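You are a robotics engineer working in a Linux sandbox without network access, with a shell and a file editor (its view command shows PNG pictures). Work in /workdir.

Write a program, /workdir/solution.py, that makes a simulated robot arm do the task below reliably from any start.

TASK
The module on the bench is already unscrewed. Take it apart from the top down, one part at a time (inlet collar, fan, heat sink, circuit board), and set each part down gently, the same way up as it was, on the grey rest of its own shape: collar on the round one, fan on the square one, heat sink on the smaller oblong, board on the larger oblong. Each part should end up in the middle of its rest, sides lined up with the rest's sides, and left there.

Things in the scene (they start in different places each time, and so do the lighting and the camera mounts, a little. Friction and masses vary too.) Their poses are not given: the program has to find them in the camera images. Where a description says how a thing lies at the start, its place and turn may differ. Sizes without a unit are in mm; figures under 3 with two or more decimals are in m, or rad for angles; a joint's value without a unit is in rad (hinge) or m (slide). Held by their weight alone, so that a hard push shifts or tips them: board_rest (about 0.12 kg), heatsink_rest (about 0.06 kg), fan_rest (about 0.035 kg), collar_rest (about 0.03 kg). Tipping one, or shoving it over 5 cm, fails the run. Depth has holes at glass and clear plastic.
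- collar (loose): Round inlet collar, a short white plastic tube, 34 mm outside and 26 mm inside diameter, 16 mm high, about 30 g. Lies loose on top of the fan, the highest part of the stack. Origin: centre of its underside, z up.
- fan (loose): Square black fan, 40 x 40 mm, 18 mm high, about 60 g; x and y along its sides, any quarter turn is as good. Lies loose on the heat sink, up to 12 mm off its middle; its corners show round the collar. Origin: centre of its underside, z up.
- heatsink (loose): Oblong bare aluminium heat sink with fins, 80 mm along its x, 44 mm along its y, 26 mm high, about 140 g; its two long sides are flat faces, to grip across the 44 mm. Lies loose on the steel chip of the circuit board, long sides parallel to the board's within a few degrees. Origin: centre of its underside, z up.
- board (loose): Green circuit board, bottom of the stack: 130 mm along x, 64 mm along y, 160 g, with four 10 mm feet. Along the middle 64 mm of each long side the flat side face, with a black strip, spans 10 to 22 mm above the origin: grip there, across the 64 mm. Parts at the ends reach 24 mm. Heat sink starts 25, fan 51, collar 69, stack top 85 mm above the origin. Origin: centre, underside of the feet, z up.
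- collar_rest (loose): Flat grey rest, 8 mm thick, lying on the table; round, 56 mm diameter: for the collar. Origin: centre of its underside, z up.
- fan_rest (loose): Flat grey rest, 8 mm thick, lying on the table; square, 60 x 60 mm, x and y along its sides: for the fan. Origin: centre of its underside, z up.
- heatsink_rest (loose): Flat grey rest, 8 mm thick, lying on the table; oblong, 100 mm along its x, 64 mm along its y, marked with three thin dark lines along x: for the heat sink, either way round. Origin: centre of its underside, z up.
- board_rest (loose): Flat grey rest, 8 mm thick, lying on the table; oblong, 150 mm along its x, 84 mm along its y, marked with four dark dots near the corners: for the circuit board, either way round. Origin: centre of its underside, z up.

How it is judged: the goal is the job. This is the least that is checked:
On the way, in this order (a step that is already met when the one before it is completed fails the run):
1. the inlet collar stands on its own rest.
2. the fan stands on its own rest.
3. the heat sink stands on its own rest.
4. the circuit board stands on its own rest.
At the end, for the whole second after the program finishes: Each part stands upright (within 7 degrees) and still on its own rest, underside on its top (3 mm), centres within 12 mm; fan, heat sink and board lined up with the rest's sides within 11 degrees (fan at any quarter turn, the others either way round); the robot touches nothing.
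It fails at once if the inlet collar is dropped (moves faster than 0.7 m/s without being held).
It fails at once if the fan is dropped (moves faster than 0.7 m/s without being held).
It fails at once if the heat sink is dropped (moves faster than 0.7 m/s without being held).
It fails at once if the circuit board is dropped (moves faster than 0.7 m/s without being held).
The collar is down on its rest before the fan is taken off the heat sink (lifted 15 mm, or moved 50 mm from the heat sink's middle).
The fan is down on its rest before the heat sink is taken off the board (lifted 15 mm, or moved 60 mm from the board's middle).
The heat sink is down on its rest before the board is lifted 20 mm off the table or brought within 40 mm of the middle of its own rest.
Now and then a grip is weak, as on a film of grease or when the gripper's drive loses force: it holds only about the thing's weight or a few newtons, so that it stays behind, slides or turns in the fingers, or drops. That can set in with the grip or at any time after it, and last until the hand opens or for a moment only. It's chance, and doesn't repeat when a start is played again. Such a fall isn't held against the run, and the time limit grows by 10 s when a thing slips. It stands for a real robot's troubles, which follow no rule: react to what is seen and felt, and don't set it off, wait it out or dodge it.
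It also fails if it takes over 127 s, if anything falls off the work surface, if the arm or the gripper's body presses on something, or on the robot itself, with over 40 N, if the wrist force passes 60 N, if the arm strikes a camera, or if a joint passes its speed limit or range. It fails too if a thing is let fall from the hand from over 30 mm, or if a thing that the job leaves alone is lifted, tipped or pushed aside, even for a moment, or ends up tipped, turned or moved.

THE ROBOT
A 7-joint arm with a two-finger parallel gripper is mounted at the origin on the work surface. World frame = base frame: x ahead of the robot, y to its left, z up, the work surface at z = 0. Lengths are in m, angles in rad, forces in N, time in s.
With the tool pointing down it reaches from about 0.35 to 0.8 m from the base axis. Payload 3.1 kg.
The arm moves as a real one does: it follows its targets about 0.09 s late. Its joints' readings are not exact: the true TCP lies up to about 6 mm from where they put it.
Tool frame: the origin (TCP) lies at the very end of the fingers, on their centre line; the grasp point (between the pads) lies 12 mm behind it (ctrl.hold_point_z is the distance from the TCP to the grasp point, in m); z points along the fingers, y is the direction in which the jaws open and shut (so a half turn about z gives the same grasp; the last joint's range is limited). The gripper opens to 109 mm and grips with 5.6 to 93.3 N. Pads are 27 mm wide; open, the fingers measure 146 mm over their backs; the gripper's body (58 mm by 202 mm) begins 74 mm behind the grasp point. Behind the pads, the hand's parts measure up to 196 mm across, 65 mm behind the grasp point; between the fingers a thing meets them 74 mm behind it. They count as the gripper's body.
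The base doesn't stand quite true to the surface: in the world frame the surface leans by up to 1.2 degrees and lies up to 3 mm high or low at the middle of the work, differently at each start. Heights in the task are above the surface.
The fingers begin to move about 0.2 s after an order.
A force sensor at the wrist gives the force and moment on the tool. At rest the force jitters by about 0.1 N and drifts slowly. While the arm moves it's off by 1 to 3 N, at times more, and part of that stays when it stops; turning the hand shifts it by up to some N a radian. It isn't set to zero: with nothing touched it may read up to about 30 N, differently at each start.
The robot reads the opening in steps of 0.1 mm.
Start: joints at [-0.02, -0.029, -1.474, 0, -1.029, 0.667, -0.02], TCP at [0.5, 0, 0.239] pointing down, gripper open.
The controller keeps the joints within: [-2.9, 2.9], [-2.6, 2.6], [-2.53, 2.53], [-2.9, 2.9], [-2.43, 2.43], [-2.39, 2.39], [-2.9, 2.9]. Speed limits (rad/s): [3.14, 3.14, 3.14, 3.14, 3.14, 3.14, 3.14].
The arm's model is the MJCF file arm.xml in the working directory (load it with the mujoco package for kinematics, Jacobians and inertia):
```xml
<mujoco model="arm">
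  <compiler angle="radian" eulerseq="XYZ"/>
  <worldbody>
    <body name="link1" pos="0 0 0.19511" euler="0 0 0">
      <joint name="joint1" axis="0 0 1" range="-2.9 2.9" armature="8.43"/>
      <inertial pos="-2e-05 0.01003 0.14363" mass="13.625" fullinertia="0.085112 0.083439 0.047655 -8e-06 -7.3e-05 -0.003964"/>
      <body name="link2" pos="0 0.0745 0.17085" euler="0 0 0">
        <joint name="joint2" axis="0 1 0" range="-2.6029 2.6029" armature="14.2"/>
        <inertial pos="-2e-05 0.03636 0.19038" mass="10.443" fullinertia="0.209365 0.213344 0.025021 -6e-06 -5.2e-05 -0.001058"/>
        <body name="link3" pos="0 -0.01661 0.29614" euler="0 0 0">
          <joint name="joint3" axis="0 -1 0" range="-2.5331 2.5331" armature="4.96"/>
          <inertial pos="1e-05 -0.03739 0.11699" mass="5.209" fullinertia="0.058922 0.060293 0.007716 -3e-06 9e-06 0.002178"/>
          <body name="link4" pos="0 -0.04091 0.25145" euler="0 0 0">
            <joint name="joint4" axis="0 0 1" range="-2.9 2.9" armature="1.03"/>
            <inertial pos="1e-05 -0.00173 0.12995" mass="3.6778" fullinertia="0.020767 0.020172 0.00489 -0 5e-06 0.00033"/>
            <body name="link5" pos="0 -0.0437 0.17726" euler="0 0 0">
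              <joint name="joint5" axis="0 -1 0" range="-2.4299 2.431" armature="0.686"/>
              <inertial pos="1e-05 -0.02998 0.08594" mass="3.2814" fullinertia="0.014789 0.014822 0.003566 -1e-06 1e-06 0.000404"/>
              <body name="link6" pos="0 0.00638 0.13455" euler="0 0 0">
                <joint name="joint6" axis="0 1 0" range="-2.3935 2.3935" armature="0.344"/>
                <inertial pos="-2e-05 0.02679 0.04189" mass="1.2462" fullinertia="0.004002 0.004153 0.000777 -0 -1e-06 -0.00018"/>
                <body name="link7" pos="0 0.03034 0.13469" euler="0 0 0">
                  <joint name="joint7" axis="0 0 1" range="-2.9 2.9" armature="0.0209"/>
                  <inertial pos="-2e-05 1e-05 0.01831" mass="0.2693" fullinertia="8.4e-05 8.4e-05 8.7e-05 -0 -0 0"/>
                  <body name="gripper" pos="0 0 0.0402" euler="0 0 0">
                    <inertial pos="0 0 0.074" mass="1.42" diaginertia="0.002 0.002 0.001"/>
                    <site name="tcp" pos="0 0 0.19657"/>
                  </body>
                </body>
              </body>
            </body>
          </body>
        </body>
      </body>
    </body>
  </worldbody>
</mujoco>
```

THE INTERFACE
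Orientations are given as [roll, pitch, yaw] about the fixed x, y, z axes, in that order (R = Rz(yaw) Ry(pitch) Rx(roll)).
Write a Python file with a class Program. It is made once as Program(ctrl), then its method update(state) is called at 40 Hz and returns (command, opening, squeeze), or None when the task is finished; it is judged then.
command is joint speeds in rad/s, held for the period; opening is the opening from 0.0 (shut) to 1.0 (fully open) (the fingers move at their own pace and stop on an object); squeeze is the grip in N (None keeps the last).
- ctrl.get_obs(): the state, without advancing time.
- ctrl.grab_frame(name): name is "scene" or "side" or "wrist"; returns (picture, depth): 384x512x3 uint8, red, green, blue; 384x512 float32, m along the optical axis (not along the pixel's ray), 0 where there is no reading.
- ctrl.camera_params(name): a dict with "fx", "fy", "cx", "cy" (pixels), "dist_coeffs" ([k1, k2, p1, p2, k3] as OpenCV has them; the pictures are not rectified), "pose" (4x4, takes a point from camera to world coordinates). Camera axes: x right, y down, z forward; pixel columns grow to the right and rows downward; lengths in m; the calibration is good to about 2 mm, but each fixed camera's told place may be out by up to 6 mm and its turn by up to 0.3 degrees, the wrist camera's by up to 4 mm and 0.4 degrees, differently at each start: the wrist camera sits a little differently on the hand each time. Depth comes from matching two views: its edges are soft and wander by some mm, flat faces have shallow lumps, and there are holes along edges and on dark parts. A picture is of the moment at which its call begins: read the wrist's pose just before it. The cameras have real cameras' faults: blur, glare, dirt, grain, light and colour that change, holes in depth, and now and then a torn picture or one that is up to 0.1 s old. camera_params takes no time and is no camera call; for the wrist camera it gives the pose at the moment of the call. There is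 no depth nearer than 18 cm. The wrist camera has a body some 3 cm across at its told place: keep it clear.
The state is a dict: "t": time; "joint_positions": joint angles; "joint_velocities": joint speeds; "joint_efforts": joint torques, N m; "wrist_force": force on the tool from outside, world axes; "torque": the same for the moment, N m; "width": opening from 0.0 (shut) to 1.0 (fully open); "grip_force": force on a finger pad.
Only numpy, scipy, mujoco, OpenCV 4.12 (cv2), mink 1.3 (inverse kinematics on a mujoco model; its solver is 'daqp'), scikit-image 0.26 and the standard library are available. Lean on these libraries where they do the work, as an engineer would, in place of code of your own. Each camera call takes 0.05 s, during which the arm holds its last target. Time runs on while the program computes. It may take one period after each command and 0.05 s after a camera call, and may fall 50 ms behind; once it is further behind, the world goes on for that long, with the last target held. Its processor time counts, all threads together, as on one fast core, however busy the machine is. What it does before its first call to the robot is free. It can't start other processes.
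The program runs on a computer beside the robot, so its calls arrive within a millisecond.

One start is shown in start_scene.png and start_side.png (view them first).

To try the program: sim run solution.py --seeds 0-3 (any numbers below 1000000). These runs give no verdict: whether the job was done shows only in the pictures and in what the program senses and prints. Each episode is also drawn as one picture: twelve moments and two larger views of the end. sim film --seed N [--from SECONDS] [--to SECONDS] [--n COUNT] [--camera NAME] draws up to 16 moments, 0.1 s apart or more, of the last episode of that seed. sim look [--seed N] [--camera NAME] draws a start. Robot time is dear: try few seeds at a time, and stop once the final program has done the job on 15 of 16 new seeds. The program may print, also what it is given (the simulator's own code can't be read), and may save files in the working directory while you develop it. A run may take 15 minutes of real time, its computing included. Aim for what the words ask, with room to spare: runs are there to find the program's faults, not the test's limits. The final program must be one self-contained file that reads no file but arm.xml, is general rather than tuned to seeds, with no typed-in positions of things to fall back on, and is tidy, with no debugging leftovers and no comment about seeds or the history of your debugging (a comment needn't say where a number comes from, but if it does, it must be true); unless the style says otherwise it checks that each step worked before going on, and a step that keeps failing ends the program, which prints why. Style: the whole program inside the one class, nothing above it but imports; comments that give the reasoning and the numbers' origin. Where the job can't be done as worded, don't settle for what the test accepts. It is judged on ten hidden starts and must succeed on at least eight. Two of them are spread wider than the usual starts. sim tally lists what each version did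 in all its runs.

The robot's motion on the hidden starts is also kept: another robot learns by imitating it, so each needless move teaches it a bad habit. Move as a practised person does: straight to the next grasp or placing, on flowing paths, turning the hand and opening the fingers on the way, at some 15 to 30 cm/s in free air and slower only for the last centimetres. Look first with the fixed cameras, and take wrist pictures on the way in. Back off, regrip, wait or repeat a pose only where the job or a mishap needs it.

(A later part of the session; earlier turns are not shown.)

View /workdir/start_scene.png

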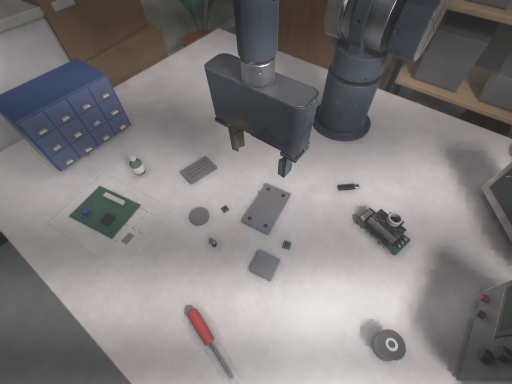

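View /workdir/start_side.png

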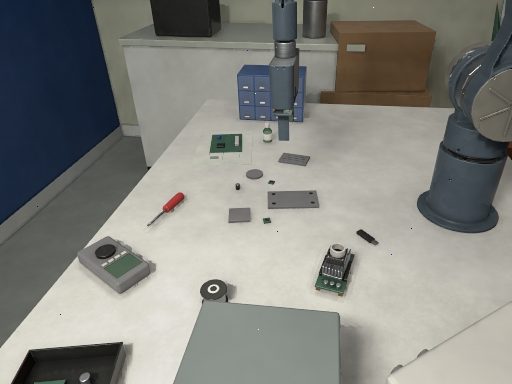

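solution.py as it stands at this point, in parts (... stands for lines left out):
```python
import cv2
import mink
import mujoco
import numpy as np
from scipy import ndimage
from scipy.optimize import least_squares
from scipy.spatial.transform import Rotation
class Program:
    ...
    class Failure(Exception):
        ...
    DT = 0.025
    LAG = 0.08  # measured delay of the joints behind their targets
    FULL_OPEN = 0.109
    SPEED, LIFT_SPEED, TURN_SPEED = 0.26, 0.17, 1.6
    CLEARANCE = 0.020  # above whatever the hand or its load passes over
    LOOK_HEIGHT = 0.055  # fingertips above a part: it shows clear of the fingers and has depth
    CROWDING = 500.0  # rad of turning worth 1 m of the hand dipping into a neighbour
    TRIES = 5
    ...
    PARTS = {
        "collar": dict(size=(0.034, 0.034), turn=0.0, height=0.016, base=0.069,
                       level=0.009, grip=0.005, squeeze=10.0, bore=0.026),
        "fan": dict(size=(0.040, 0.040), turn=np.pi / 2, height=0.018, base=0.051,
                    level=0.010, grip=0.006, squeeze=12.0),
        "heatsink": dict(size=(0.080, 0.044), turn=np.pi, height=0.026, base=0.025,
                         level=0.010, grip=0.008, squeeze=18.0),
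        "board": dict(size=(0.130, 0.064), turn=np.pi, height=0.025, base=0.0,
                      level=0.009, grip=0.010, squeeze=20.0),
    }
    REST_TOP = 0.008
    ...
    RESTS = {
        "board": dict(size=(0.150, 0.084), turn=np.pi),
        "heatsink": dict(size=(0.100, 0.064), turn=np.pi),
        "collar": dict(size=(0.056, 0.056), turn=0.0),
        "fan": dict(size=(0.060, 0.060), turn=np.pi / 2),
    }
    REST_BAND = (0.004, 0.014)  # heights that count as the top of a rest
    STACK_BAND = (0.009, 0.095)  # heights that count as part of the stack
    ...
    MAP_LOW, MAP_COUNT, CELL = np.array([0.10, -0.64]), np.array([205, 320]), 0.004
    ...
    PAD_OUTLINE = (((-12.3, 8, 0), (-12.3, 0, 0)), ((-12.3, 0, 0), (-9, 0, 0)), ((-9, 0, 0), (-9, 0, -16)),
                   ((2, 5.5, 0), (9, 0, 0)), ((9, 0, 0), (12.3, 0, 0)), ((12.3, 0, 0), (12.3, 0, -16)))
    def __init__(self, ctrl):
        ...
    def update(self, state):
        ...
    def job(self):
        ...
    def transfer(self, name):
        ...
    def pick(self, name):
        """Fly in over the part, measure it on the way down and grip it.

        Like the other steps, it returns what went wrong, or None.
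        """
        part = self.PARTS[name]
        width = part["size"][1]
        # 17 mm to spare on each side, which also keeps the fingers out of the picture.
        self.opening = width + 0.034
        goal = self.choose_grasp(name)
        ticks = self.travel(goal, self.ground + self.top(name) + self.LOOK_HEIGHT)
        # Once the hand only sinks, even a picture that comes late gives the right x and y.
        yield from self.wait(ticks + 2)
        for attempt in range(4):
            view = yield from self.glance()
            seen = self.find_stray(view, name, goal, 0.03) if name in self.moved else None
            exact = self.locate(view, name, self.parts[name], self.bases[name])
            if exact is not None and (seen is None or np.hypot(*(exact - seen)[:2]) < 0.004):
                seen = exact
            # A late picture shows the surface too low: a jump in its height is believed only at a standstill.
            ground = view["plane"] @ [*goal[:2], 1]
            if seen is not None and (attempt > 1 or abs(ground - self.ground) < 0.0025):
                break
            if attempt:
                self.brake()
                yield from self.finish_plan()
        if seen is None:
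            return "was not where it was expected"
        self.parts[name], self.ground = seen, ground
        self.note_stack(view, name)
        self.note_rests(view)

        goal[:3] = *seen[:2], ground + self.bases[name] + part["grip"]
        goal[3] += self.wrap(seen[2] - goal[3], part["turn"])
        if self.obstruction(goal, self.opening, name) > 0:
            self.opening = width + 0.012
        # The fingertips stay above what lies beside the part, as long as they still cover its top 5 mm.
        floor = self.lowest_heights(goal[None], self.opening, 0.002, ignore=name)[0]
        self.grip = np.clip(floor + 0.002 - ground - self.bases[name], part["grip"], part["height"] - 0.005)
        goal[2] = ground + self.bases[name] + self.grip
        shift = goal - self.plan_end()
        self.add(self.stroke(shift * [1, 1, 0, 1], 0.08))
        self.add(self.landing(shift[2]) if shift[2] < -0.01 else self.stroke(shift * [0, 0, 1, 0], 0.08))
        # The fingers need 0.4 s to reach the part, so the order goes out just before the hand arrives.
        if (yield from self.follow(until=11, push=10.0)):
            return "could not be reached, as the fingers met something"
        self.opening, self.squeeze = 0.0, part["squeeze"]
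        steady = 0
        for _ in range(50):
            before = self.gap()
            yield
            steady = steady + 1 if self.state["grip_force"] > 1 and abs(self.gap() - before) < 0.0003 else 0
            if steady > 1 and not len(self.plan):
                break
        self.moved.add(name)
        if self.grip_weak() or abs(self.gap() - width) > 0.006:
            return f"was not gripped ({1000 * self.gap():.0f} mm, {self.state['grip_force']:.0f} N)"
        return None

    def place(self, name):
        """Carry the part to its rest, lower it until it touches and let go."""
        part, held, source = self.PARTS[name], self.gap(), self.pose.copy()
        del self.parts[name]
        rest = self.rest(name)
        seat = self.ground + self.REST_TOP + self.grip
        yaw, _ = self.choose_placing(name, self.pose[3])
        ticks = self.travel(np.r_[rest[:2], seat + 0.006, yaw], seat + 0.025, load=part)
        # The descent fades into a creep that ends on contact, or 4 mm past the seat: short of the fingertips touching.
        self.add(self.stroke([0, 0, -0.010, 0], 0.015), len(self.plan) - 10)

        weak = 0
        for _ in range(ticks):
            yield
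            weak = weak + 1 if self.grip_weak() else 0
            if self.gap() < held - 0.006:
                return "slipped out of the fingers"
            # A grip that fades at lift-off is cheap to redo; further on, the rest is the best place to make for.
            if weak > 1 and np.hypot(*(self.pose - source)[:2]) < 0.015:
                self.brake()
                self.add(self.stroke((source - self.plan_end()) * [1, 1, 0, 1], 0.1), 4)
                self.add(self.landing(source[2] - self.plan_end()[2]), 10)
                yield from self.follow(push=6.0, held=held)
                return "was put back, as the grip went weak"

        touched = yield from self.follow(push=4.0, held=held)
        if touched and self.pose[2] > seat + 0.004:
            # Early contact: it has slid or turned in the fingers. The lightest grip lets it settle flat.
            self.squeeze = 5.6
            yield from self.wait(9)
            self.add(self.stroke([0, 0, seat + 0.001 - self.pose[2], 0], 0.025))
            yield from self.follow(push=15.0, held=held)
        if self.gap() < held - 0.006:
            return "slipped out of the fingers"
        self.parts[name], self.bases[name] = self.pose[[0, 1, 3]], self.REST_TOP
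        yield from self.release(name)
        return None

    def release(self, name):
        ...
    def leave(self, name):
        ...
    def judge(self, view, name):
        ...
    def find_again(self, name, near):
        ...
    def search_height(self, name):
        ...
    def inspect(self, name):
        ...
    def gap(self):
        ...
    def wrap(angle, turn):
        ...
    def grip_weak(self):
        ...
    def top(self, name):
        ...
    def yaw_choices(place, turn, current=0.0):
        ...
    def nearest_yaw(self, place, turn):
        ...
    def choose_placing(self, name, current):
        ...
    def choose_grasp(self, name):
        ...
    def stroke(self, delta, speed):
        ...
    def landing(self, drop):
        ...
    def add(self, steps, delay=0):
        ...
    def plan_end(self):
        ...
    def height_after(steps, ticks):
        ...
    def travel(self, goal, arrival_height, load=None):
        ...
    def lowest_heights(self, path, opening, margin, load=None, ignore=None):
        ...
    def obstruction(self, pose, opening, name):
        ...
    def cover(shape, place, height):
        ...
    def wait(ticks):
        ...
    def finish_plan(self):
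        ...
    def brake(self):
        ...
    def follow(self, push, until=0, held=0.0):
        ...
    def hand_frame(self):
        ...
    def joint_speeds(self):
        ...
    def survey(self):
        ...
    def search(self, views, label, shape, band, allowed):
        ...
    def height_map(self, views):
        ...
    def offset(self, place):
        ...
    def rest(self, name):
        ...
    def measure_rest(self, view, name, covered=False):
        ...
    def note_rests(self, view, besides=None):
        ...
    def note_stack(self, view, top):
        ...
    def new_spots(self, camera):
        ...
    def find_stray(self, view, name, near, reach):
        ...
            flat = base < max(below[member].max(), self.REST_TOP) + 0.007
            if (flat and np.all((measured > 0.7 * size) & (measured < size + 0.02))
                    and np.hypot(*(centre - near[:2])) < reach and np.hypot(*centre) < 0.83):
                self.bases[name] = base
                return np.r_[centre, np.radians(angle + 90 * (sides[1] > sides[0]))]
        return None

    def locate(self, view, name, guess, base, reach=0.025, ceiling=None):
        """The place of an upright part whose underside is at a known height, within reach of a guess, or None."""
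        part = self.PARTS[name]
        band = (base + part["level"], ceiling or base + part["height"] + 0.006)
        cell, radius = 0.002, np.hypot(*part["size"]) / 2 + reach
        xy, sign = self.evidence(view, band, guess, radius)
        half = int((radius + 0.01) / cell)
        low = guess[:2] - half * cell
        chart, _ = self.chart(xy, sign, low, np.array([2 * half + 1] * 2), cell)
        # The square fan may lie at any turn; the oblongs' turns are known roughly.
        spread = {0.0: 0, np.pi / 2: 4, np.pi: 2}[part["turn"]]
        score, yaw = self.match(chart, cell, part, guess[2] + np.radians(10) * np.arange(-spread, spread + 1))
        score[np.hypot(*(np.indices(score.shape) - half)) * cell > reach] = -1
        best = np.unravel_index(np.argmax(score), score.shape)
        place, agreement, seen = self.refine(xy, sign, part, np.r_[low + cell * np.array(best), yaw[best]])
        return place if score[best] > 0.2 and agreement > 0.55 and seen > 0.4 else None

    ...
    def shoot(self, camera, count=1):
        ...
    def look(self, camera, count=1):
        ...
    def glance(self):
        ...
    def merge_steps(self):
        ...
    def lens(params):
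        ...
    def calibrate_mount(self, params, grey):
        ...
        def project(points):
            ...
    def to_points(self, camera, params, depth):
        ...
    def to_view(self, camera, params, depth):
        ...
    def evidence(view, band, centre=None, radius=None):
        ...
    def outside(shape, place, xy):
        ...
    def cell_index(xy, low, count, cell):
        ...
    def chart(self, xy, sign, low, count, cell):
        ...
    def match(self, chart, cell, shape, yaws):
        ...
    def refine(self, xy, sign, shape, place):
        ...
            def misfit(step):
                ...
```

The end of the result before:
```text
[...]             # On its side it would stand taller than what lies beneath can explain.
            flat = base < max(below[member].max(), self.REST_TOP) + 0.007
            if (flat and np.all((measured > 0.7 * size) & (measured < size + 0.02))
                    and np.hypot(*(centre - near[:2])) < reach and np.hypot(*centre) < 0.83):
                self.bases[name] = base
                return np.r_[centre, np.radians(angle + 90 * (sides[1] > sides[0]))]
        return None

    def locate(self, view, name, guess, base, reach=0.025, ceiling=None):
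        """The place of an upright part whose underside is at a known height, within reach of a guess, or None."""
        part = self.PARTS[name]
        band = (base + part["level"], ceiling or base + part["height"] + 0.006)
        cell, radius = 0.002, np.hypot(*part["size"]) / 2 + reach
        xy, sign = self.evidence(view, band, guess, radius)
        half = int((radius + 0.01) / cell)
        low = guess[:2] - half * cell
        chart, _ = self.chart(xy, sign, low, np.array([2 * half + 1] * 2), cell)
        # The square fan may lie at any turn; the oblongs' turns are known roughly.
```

```bash
cd /workdir; cat > ed.py <<'E'
s=open('solution.py').read()
def rep(a,b):
    global s
    assert s.count(a)==1,(s.count(a),a)
    s=s.replace(a,b)
def between(a,b,new):
    global s
    assert s.count(a)==1 and s.count(b)==1,(a,b)
    s=s[:s.index(a)]+new+s[s.index(b):]
between("        # Once the hand only sinks","        goal[:3] = *seen[:2]",'''        # Once the hand only sinks, even a picture that comes late gives the right x and y.
        yield from self.wait(ticks + 2)
        # If glare hides an undisturbed part, its earlier measurement stands: the grip will tell.
        if not (yield from self.measure_part(name)) and name in self.moved:
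            return "was not where it was expected"

''')
between("        goal[:3] = *seen[:2]","        # The fingers need 0.4 s",'''        place, underside = self.parts[name], self.ground + self.bases[name]
        goal = np.r_[place[:2], underside + part["grip"], goal[3] + self.wrap(place[2] - goal[3], part["turn"])]
        if self.obstruction(goal, self.opening, name) > 0:
            self.opening = width + 0.012
        # The fingertips stay above what lies beside the part, as long as they still cover its top 5 mm.
        floor = self.lowest_heights(goal[None], self.opening, 0.002, ignore=name)[0]
        self.grip = np.clip(floor + 0.002 - underside, part["grip"], part["height"] - 0.005)
        goal[2] = underside + self.grip
        sideways = self.stroke((goal - self.plan_end()) * [1, 1, 0, 1], 0.08)
        if len(sideways) > 14:
            # Too big a correction to finish in the 0.35 s before the fingers reach the part's top.
            self.brake()
            sideways = self.stroke((goal - self.plan_end()) * [1, 1, 0, 1], 0.08)
        drop = goal[2] - self.plan_end()[2]
        self.add(sideways)
        if drop < -0.01:
            self.add(self.landing(drop), max(0, len(sideways) - 10))
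        else:
            self.add(self.stroke([0, 0, drop, 0], 0.08))

''')
rep('''    def place(self, name):''','''    def measure_part(self, name):
        """Update the place of the part below the hand, and of its surroundings. Returns whether it was seen."""
        guess = self.parts[name]
        for attempt in range(3):
            view = yield from self.glance()
            seen = self.find_stray(view, name, guess, 0.03) if name in self.moved else None
            exact = self.locate(view, name, guess, self.bases[name])
            if exact is not None and (seen is None or np.hypot(*(exact - seen)[:2]) < 0.004):
                seen = exact
            # A late picture shows the surface too low: a jump in its height is believed only at a standstill.
            ground = view["plane"] @ [*guess[:2], 1]
            if seen is not None and (attempt == 2 or abs(ground - self.ground) < 0.0025):
                self.parts[name], self.ground = seen, ground
                self.note_stack(view, name)
                self.note_rests(view)
                return True
            if attempt == 1:
                self.brake()
                yield from self.finish_plan()
        return False

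    def place(self, name):''')
rep("base, reach=0.025, ceiling=None","base, ceiling=None")
rep("within reach of a guess, or None.","within 30 mm of a guess, or None.")
rep('''        cell, radius = 0.002, np.hypot(*part["size"]) / 2 + reach
''','''        cell, reach = 0.002, 0.03
        radius = np.hypot(*part["size"]) / 2 + reach
''')
rep('''                yield from self.follow(push=6.0, held=held)
                return "was put back, as the grip went weak"
''','''                yield from self.follow(push=6.0, held=held)
                return "slipped out of the fingers" if self.gap() < held - 0.006 else "was put back: the grip went weak"
''')
open('solution.py','w').write(s)
E
python ed.py; mkdir -p sv; cat > svtail.py <<'E'

import pickle,os
_P=Program
class Program(_P):
    def __init__(s,c): super().__init__(c);s.info=[];s.raw={}
    def shoot(s,cam,n=1):
        r=super().shoot(cam,n);s.raw[cam]=r;return r
    def search(s,views,label,shape,band,allowed):
        om=s.match;k={}
        def m(*a): k['r']=om(*a);return k['r']
        s.match=m;r=super().search(views,label,shape,band,allowed);s.match=om
        sc=k['r'][0]*allowed;i=np.unravel_index(sc.argmax(),sc.shape);b=sc[i];cv2.circle(sc,(int(i[1]),int(i[0])),12,0,-1)
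        s.info.append('%s %.2f/%.2f %s (%.2f,%.2f)'%(label[:4],b,sc.max(),''.join(c[1] for c in r[1]),*r[0][:2]));return r
    def update(s,st):
        s.state=st;s.survey();print('S',*s.info,(s.mount[:3,3]*1000).round(1),[round(float(s.choose_placing(n,0)[1]),1) for n in s.RESTS])
        pickle.dump((st,s.raw),open('/workdir/sv/%d_%d.pkl'%(s.mount[0,3]*1e7,s.bench[2,3]*1e7),'wb'))
E
cat solution.py svtail.py > sv.py; sim run sv.py --seeds 100-131 | grep -E '^ +S |stopped|Error|Fail'
```

```text
    S modu 0.58/0.36 ci (0.48,-0.24) boar 0.76/0.52 ci (0.60,-0.08) heat 0.78/0.55 ci (0.48,0.25) coll 0.75/0.46 ci (0.44,0.06) fan  0.80/0.33 ci (0.67,0.15) [-0.  -3.6  1.1] [0.5, 0.3, 0.0, 0.1]
    S modu 0.68/0.38 ci (0.55,-0.21) boar 0.78/0.54 ci (0.51,0.03) heat 0.73/0.57 c (0.52,-0.38) coll 0.78/0.44 ci (0.66,0.10) fan  0.75/0.33 ci (0.37,0.29) [-0.4 -3.2  1.2] [0.2, 0.2, 0.0, 0.1]
    S modu 0.73/0.33 ci (0.63,-0.14) boar 0.69/0.51 ci (0.42,-0.26) heat 0.79/0.54 ci (0.62,0.20) coll 0.78/0.44 ci (0.42,0.28) fan  0.74/0.34 ci (0.47,-0.06) [ 0.4  1.1 -2.6] [0.1, 0.2, 0.0, 0.6]
    S modu 0.77/0.39 ci (0.56,0.02) boar 0.78/0.51 ci (0.43,0.14) heat 0.69/0.54 ci (0.38,-0.20) coll 0.75/0.49 ci (0.63,-0.16) fan  0.79/0.38 ci (0.71,0.09) [-2.  -2.8 -0.3] [0.2, 0.3, 0.0, 0.5]
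    S modu 0.76/0.35 ci (0.63,0.18) boar 0.74/0.52 ci (0.44,-0.28) heat 0.78/0.54 ci (0.56,-0.04) coll 0.78/0.44 ci (0.51,0.38) fan  0.79/0.32 ci (0.55,-0.15) [ 0.8 -3.5  0.7] [0.1, 0.0, 0.0, 0.0]
    S modu 0.78/0.38 ci (0.50,0.04) boar 0.73/0.51 ci (0.53,-0.19) heat 0.80/0.54 ci (0.44,0.21) coll 0.75/0.48 c (0.48,-0.34) fan  0.82/0.36 ci (0.58,0.18) [-3.6 -0.7  1.1] [0.0, 0.3, 0.0, 0.0]
    S modu 0.67/0.34 ci (0.71,-0.06) boar 0.80/0.52 ci (0.61,0.19) heat 0.78/0.56 ci (0.44,0.22) coll 0.62/0.45 ci (0.39,-0.19) fan  0.75/0.34 ci (0.48,0.08) [-0.4 -1.2  1.3] [0.4, 0.5, 0.0, 0.5]
    S modu 0.67/0.33 ci (0.58,-0.10) boar 0.78/0.52 ci (0.58,0.10) heat 0.77/0.54 ci (0.44,-0.02) coll 0.73/0.45 ci (0.53,-0.24) fan  0.78/0.36 ci (0.40,0.32) [-0.8 -0.3 -0.5] [0.6, 0.3, 0.0, 0.6]
    S modu 0.68/0.31 ci (0.59,0.24) boar 0.79/0.51 ci (0.34,0.40) heat 0.79/0.50 ci (0.56,0.04) coll 0.74/0.53 ci (0.58,-0.17) fan  0.62/0.32 i (0.35,-0.29) [ 0.4 -3.6 -2.2] [0.3, 0.4, 0.0, 0.5]
    S modu 0.65/0.41 ci (0.55,-0.30) boar 0.77/0.52 ci (0.55,-0.10) heat 0.80/0.54 ci (0.52,0.32) coll 0.75/0.45 ci (0.55,0.04) fan  0.77/0.35 ci (0.57,0.17) [-3.6 -0.4  1.5] [0.0, 0.0, 0.0, 0.4]
    S modu 0.61/0.47 ci (0.47,-0.34) boar 0.81/0.52 ci (0.58,0.05) heat 0.78/0.54 ci (0.48,0.24) coll 0.77/0.47 ci (0.65,-0.10) fan  0.78/0.33 ci (0.61,0.18) [-0.  -3.8  1.9] [0.2, 0.3, 0.0, 0.2]
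    S modu 0.68/0.33 ci (0.52,-0.05) boar 0.78/0.51 ci (0.51,0.30) heat 0.79/0.54 ci (0.56,0.14) coll 0.73/0.43 ci (0.43,-0.38) fan  0.76/0.33 ci (0.60,-0.24) [-0.8 -2.4 -0.2] [0.6, 0.3, 0.0, 0.5]
    S modu 0.68/0.33 ci (0.49,0.26) boar 0.79/0.51 ci (0.51,0.02) heat 0.72/0.54 ci (0.47,-0.33) coll 0.76/0.48 ci (0.62,-0.14) fan  0.82/0.36 ci (0.64,0.16) [-2.4 -0.6  2.3] [0.3, 0.4, 0.0, 0.0]
    S modu 0.66/0.36 ci (0.43,-0.13) boar 0.80/0.52 ci (0.35,0.33) heat 0.67/0.53 ci (0.35,-0.29) coll 0.76/0.47 ci (0.67,-0.20) fan  0.80/0.34 ci (0.65,0.06) [-0.4  1.8 -0.4] [0.4, 0.1, 0.0, 0.3]
    S modu 0.72/0.35 ci (0.56,0.12) boar 0.79/0.52 ci (0.42,0.01) heat 0.74/0.54 ci (0.56,-0.16) coll 0.70/0.45 ci (0.44,-0.22) fan  0.79/0.33 ci (0.42,0.22) [-0.  -1.9 -2.2] [0.0, 0.6, 0.0, 0.6]
    S modu 0.72/0.34 ci (0.60,-0.08) boar 0.76/0.51 ci (0.43,-0.01) heat 0.80/0.56 ci (0.55,0.23) coll 0.77/0.41 ci (0.56,0.08) fan  0.71/0.35 ci (0.49,-0.21) [ 0.4  1.7 -3.3] [0.1, 0.4, 0.0, 0.2]
    S modu 0.64/0.40 ci (0.54,-0.27) boar 0.75/0.53 ci (0.62,-0.13) heat 0.77/0.55 ci (0.48,0.00) coll 0.78/0.44 ci (0.55,0.14) fan  0.77/0.31 ci (0.51,0.28) [2.  2.  0.1] [0.0, 40.3, 0.0, 0.3]
    S modu 0.68/0.33 ci (0.42,0.02) boar 0.72/0.52 ci (0.40,-0.27) heat 0.79/0.54 ci (0.36,0.22) coll 0.78/0.47 ci (0.70,-0.11) fan  0.79/0.34 ci (0.61,0.16) [-0.4  1.3 -1.7] [0.1, 0.2, 0.0, 0.4]
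    S modu 0.73/0.34 ci (0.60,0.15) boar 0.77/0.51 ci (0.34,0.29) heat 0.74/0.54 ci (0.49,-0.32) coll 0.75/0.45 ci (0.44,-0.02) fan  0.77/0.31 ci (0.60,-0.21) [ 1.2 -0.9 -1.5] [0.5, 0.3, 0.0, 0.1]
    S modu 0.64/0.33 ci (0.47,-0.08) boar 0.73/0.50 ci (0.46,-0.34) heat 0.79/0.52 ci (0.62,0.16) coll 0.79/0.46 ci (0.58,0.30) fan  0.76/0.35 ci (0.53,-0.25) [-1.2 -5.5  1.9] [0.6, 0.4, 0.0, 0.2]
    S modu 0.77/0.42 ci (0.69,-0.05) boar 0.79/0.54 ci (0.50,-0.16) heat 0.76/0.54 ci (0.58,0.00) coll 0.75/0.47 ci (0.42,0.22) fan  0.81/0.34 ci (0.68,0.16) [ 2.  -0.3 -0.5] [0.2, 0.0, 0.0, 0.2]
    S modu 0.61/0.42 ci (0.50,-0.38) boar 0.79/0.52 ci (0.53,0.16) heat 0.78/0.56 ci (0.57,0.03) coll 0.77/0.44 ci (0.58,-0.18) fan  0.75/0.33 ci (0.46,-0.06) [-2.8  1.   2.3] [0.1, 0.2, 0.0, 0.1]
    S modu 0.65/0.34 ci (0.54,-0.07) boar 0.76/0.51 ci (0.63,-0.23) heat 0.79/0.54 ci (0.54,0.05) coll 0.75/0.44 ci (0.39,-0.27) fan  0.81/0.34 ci (0.52,0.32) [-0.4 -1.9 -2.2] [0.5, 0.1, 0.0, 0.0]
    S modu 0.63/0.43 i (0.39,-0.27) boar 0.80/0.52 ci (0.41,0.29) heat 0.77/0.55 ci (0.54,0.00) coll 0.78/0.43 ci (0.68,0.10) fan  0.76/0.38 ci (0.55,-0.15) [ 0.4 -2.1  1.5] [0.3, 0.3, 0.0, 0.2]
    S modu 0.56/0.43 ci (0.38,-0.25) boar 0.81/0.51 ci (0.68,-0.02) heat 0.78/0.54 ci (0.52,0.07) coll 0.79/0.46 ci (0.65,0.11) fan  0.82/0.35 ci (0.56,0.17) [-0.  -2.6 -1.1] [0.1, 0.4, 0.0, 0.0]
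    S modu 0.62/0.40 ci (0.52,-0.25) boar 0.68/0.50 ci (0.36,-0.38) heat 0.79/0.56 ci (0.49,0.04) coll 0.79/0.45 ci (0.52,0.20) fan  0.77/0.47 ci (0.42,0.36) [-1.2 -1.4  0.5] [0.4, 0.3, 0.0, 0.5]
    S modu 0.65/0.36 ci (0.46,0.00) boar 0.80/0.52 ci (0.68,0.05) heat 0.79/0.54 ci (0.53,0.22) coll 0.73/0.44 c (0.51,-0.29) fan  0.78/0.34 ci (0.53,-0.05) [ 1.2 -1.6 -0. ] [0.5, 0.5, 0.0, 0.3]
    S modu 0.67/0.34 ci (0.49,-0.00) boar 0.80/0.52 ci (0.70,0.06) heat 0.78/0.54 ci (0.39,0.23) coll 0.74/0.44 c (0.66,-0.24) fan  0.71/0.37 ci (0.41,-0.34) [ 1.6 -1.9 -2.2] [0.4, 0.4, 0.0, 0.2]
    S modu 0.70/0.41 ci (0.49,-0.14) boar 0.76/0.51 ci (0.46,0.03) heat 0.79/0.54 ci (0.48,0.33) coll 0.77/0.47 ci (0.62,-0.04) fan  0.79/0.32 ci (0.61,0.20) [-2.   1.5  2.1] [0.4, 0.2, 0.0, 0.3]
    S modu 0.74/0.38 ci (0.50,0.09) boar 0.78/0.55 ci (0.56,0.34) heat 0.55/0.53 c (0.60,0.22) coll 0.78/0.38 ci (0.68,-0.04) fan  0.50/0.40 ci (0.35,-0.38) [ 1.6 -2.3 -0.6] [0.2, 0.2, 0.0, 0.3]
    S modu 0.66/0.35 ci (0.42,0.01) boar 0.81/0.52 ci (0.45,0.33) heat 0.75/0.54 ci (0.52,-0.28) coll 0.74/0.46 c (0.62,-0.20) fan  0.82/0.34 ci (0.59,0.15) [-3.6 -2.7 -0.7] [0.0, 0.3, 0.0, 0.0]
    S modu 0.56/0.43 ci (0.41,-0.29) boar 0.78/0.51 ci (0.46,0.22) heat 0.78/0.54 ci (0.48,0.02) coll 0.79/0.45 ci (0.61,0.14) fan  0.78/0.37 ci (0.59,-0.18) [1.6 1.1 0.7] [0.1, 0.2, 0.0, 0.5]
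```

```bash
cd /workdir; cat > off.py <<'E'
import pickle,glob,sys,numpy as np,cv2
from solution import Program as P0
np.set_printoptions(precision=3,suppress=True,linewidth=200)
class P(P0):
    def shoot(s,cam,n=1): return s.raw[cam]
    def search(s,views,label,shape,band,allowed):
        om=s.match;k={}
        def m(*a): k['r']=om(*a);s.ch[band]=a[0];return k['r']
        s.match=m;r=super().search(views,label,shape,band,allowed);s.match=om
        sc=k['r'][0]*allowed;i=np.unravel_index(sc.argmax(),sc.shape);b=sc[i];cv2.circle(sc,(int(i[1]),int(i[0])),12,0,-1)
        s.info.append('%s %.2f/%.2f %-2s'%(label[:4],b,sc.max(),''.join(c[1] for c in r[1])));return r
def run(f,edit=None):
    p=P(None);p.state,p.raw=pickle.load(open(f,'rb'));p.info=[];p.ch={}
    if edit:edit(p)
    p.survey();return p
if __name__=='__main__':
  rows=[]
  for n,f in enumerate(sorted(glob.glob('sv/*'))):
    p=run(f);print(n,*p.info,[round(float(p.choose_placing(k,0)[1]),1) for k in p.RESTS],len(p.sightings),((p.clutter[0]>.35)&(p.clutter[0]<.65)&(abs(p.clutter[1])<.25)).sum())
    if str(n) in sys.argv:
        u=lambda a:cv2.resize(np.uint8(np.clip(a,0,255)),(600,384))
        rows+=[np.hstack([np.uint8(p.raw[c][1]) for c in('scene','side','wrist')]+[np.zeros((384,264),np.uint8)]),np.hstack([u(p.ch[p.REST_BAND]*127+128),u(p.ch[p.STACK_BAND]*127+128),u(p.background*3000)])]
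  if rows:cv2.imwrite('a.png',np.vstack(rows))
E
python off.py > x.txt; cat x.txt; python off.py $(grep -E '0.55/0.53|40\.3' x.txt | cut -d' ' -f1) >/dev/null
```

View /workdir/a.png

```text
0 modu 0.62/0.40 ci boar 0.68/0.50 ci heat 0.79/0.56 ci coll 0.79/0.45 ci fan  0.77/0.47 ci [0.4, 0.3, 0.0, 0.5] 2 1
1 modu 0.64/0.33 ci boar 0.73/0.50 ci heat 0.79/0.52 ci coll 0.79/0.46 ci fan  0.76/0.35 ci [0.6, 0.4, 0.0, 0.2] 2 0
2 modu 0.72/0.35 ci boar 0.79/0.52 ci heat 0.74/0.54 ci coll 0.70/0.45 ci fan  0.79/0.33 ci [0.0, 0.6, 0.0, 0.6] 3 6
3 modu 0.56/0.43 ci boar 0.81/0.51 ci heat 0.78/0.54 ci coll 0.79/0.46 ci fan  0.82/0.35 ci [0.1, 0.4, 0.0, 0.0] 3 9
4 modu 0.70/0.41 ci boar 0.76/0.51 ci heat 0.79/0.54 ci coll 0.77/0.47 ci fan  0.79/0.32 ci [0.4, 0.2, 0.0, 0.3] 3 7
5 modu 0.77/0.39 ci boar 0.78/0.51 ci heat 0.69/0.54 ci coll 0.75/0.49 ci fan  0.79/0.38 ci [0.2, 0.3, 0.0, 0.5] 2 5
6 modu 0.61/0.47 ci boar 0.81/0.52 ci heat 0.78/0.54 ci coll 0.77/0.47 ci fan  0.78/0.33 ci [0.2, 0.3, 0.0, 0.2] 3 1
7 modu 0.58/0.36 ci boar 0.76/0.52 ci heat 0.78/0.55 ci coll 0.75/0.46 ci fan  0.80/0.33 ci [0.5, 0.3, 0.0, 0.1] 3 0
8 modu 0.68/0.33 ci boar 0.79/0.51 ci heat 0.72/0.54 ci coll 0.76/0.48 ci fan  0.82/0.36 ci [0.3, 0.4, 0.0, 0.0] 3 0
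9 modu 0.61/0.42 ci boar 0.79/0.52 ci heat 0.78/0.56 ci coll 0.77/0.44 ci fan  0.75/0.33 ci [0.1, 0.2, 0.0, 0.1] 4 0
10 modu 0.65/0.41 ci boar 0.77/0.52 ci heat 0.80/0.54 ci coll 0.75/0.45 ci fan  0.77/0.35 ci [0.0, 0.0, 0.0, 0.4] 3 0
11 modu 0.78/0.38 ci boar 0.73/0.51 ci heat 0.80/0.54 ci coll 0.75/0.48 c  fan  0.82/0.36 ci [0.0, 0.3, 0.0, 0.0] 3 6
12 modu 0.66/0.35 ci boar 0.81/0.52 ci heat 0.75/0.54 ci coll 0.74/0.46 c  fan  0.82/0.34 ci [0.0, 0.3, 0.0, 0.0] 2 8
13 modu 0.66/0.36 ci boar 0.80/0.52 ci heat 0.67/0.53 ci coll 0.76/0.47 ci fan  0.80/0.34 ci [0.4, 0.1, 0.0, 0.3] 0 7
14 modu 0.68/0.33 ci boar 0.72/0.52 ci heat 0.79/0.54 ci coll 0.78/0.47 ci fan  0.79/0.34 ci [0.1, 0.2, 0.0, 0.4] 1 4
15 modu 0.67/0.34 ci boar 0.80/0.52 ci heat 0.78/0.56 ci coll 0.62/0.45 ci fan  0.75/0.34 ci [0.4, 0.5, 0.0, 0.5] 3 2
16 modu 0.65/0.34 ci boar 0.76/0.51 ci heat 0.79/0.54 ci coll 0.75/0.44 ci fan  0.81/0.34 ci [0.5, 0.1, 0.0, 0.0] 2 10
17 modu 0.68/0.38 ci boar 0.78/0.54 ci heat 0.73/0.57 c  coll 0.78/0.44 ci fan  0.75/0.33 ci [0.2, 0.2, 0.0, 0.1] 1 0
18 modu 0.67/0.33 ci boar 0.78/0.52 ci heat 0.77/0.54 ci coll 0.73/0.45 ci fan  0.78/0.36 ci [0.6, 0.3, 0.0, 0.6] 3 9
19 modu 0.68/0.33 ci boar 0.78/0.51 ci heat 0.79/0.54 ci coll 0.73/0.43 ci fan  0.76/0.33 ci [0.6, 0.3, 0.0, 0.5] 2 1
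20 modu 0.65/0.36 ci boar 0.80/0.52 ci heat 0.79/0.54 ci coll 0.73/0.44 c  fan  0.78/0.34 ci [0.5, 0.5, 0.0, 0.3] 2 9
21 modu 0.73/0.34 ci boar 0.77/0.51 ci heat 0.74/0.54 ci coll 0.75/0.45 ci fan  0.77/0.31 ci [0.5, 0.3, 0.0, 0.1] 2 4
22 modu 0.67/0.34 ci boar 0.80/0.52 ci heat 0.78/0.54 ci coll 0.74/0.44 c  fan  0.71/0.37 ci [0.4, 0.4, 0.0, 0.2] 0 0
23 modu 0.74/0.38 ci boar 0.78/0.55 ci heat 0.55/0.53 c  coll 0.78/0.38 ci fan  0.50/0.40 ci [0.2, 0.2, 0.0, 0.3] 0 6
24 modu 0.56/0.43 ci boar 0.78/0.51 ci heat 0.78/0.54 ci coll 0.79/0.45 ci fan  0.78/0.37 ci [0.1, 0.2, 0.0, 0.5] 4 1
25 modu 0.77/0.42 ci boar 0.79/0.54 ci heat 0.76/0.54 ci coll 0.75/0.47 ci fan  0.81/0.34 ci [0.2, 0.0, 0.0, 0.2] 2 9
26 modu 0.64/0.40 ci boar 0.75/0.53 ci heat 0.77/0.55 ci coll 0.78/0.44 ci fan  0.77/0.31 ci [0.0, 40.3, 0.0, 0.3] 4 10
27 modu 0.68/0.31 ci boar 0.79/0.51 ci heat 0.79/0.50 ci coll 0.74/0.53 ci fan  0.62/0.32 i  [0.3, 0.4, 0.0, 0.5] 2 0
28 modu 0.63/0.43 i  boar 0.80/0.52 ci heat 0.77/0.55 ci coll 0.78/0.43 ci fan  0.76/0.38 ci [0.3, 0.3, 0.0, 0.2] 2 7
29 modu 0.73/0.33 ci boar 0.69/0.51 ci heat 0.79/0.54 ci coll 0.78/0.44 ci fan  0.74/0.34 ci [0.1, 0.2, 0.0, 0.6] 4 0
30 modu 0.72/0.34 ci boar 0.76/0.51 ci heat 0.80/0.56 ci coll 0.77/0.41 ci fan  0.71/0.35 ci [0.1, 0.4, 0.0, 0.2] 4 0
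31 modu 0.76/0.35 ci boar 0.74/0.52 ci heat 0.78/0.54 ci coll 0.78/0.44 ci fan  0.79/0.32 ci [0.1, 0.0, 0.0, 0.0] 2 4
```

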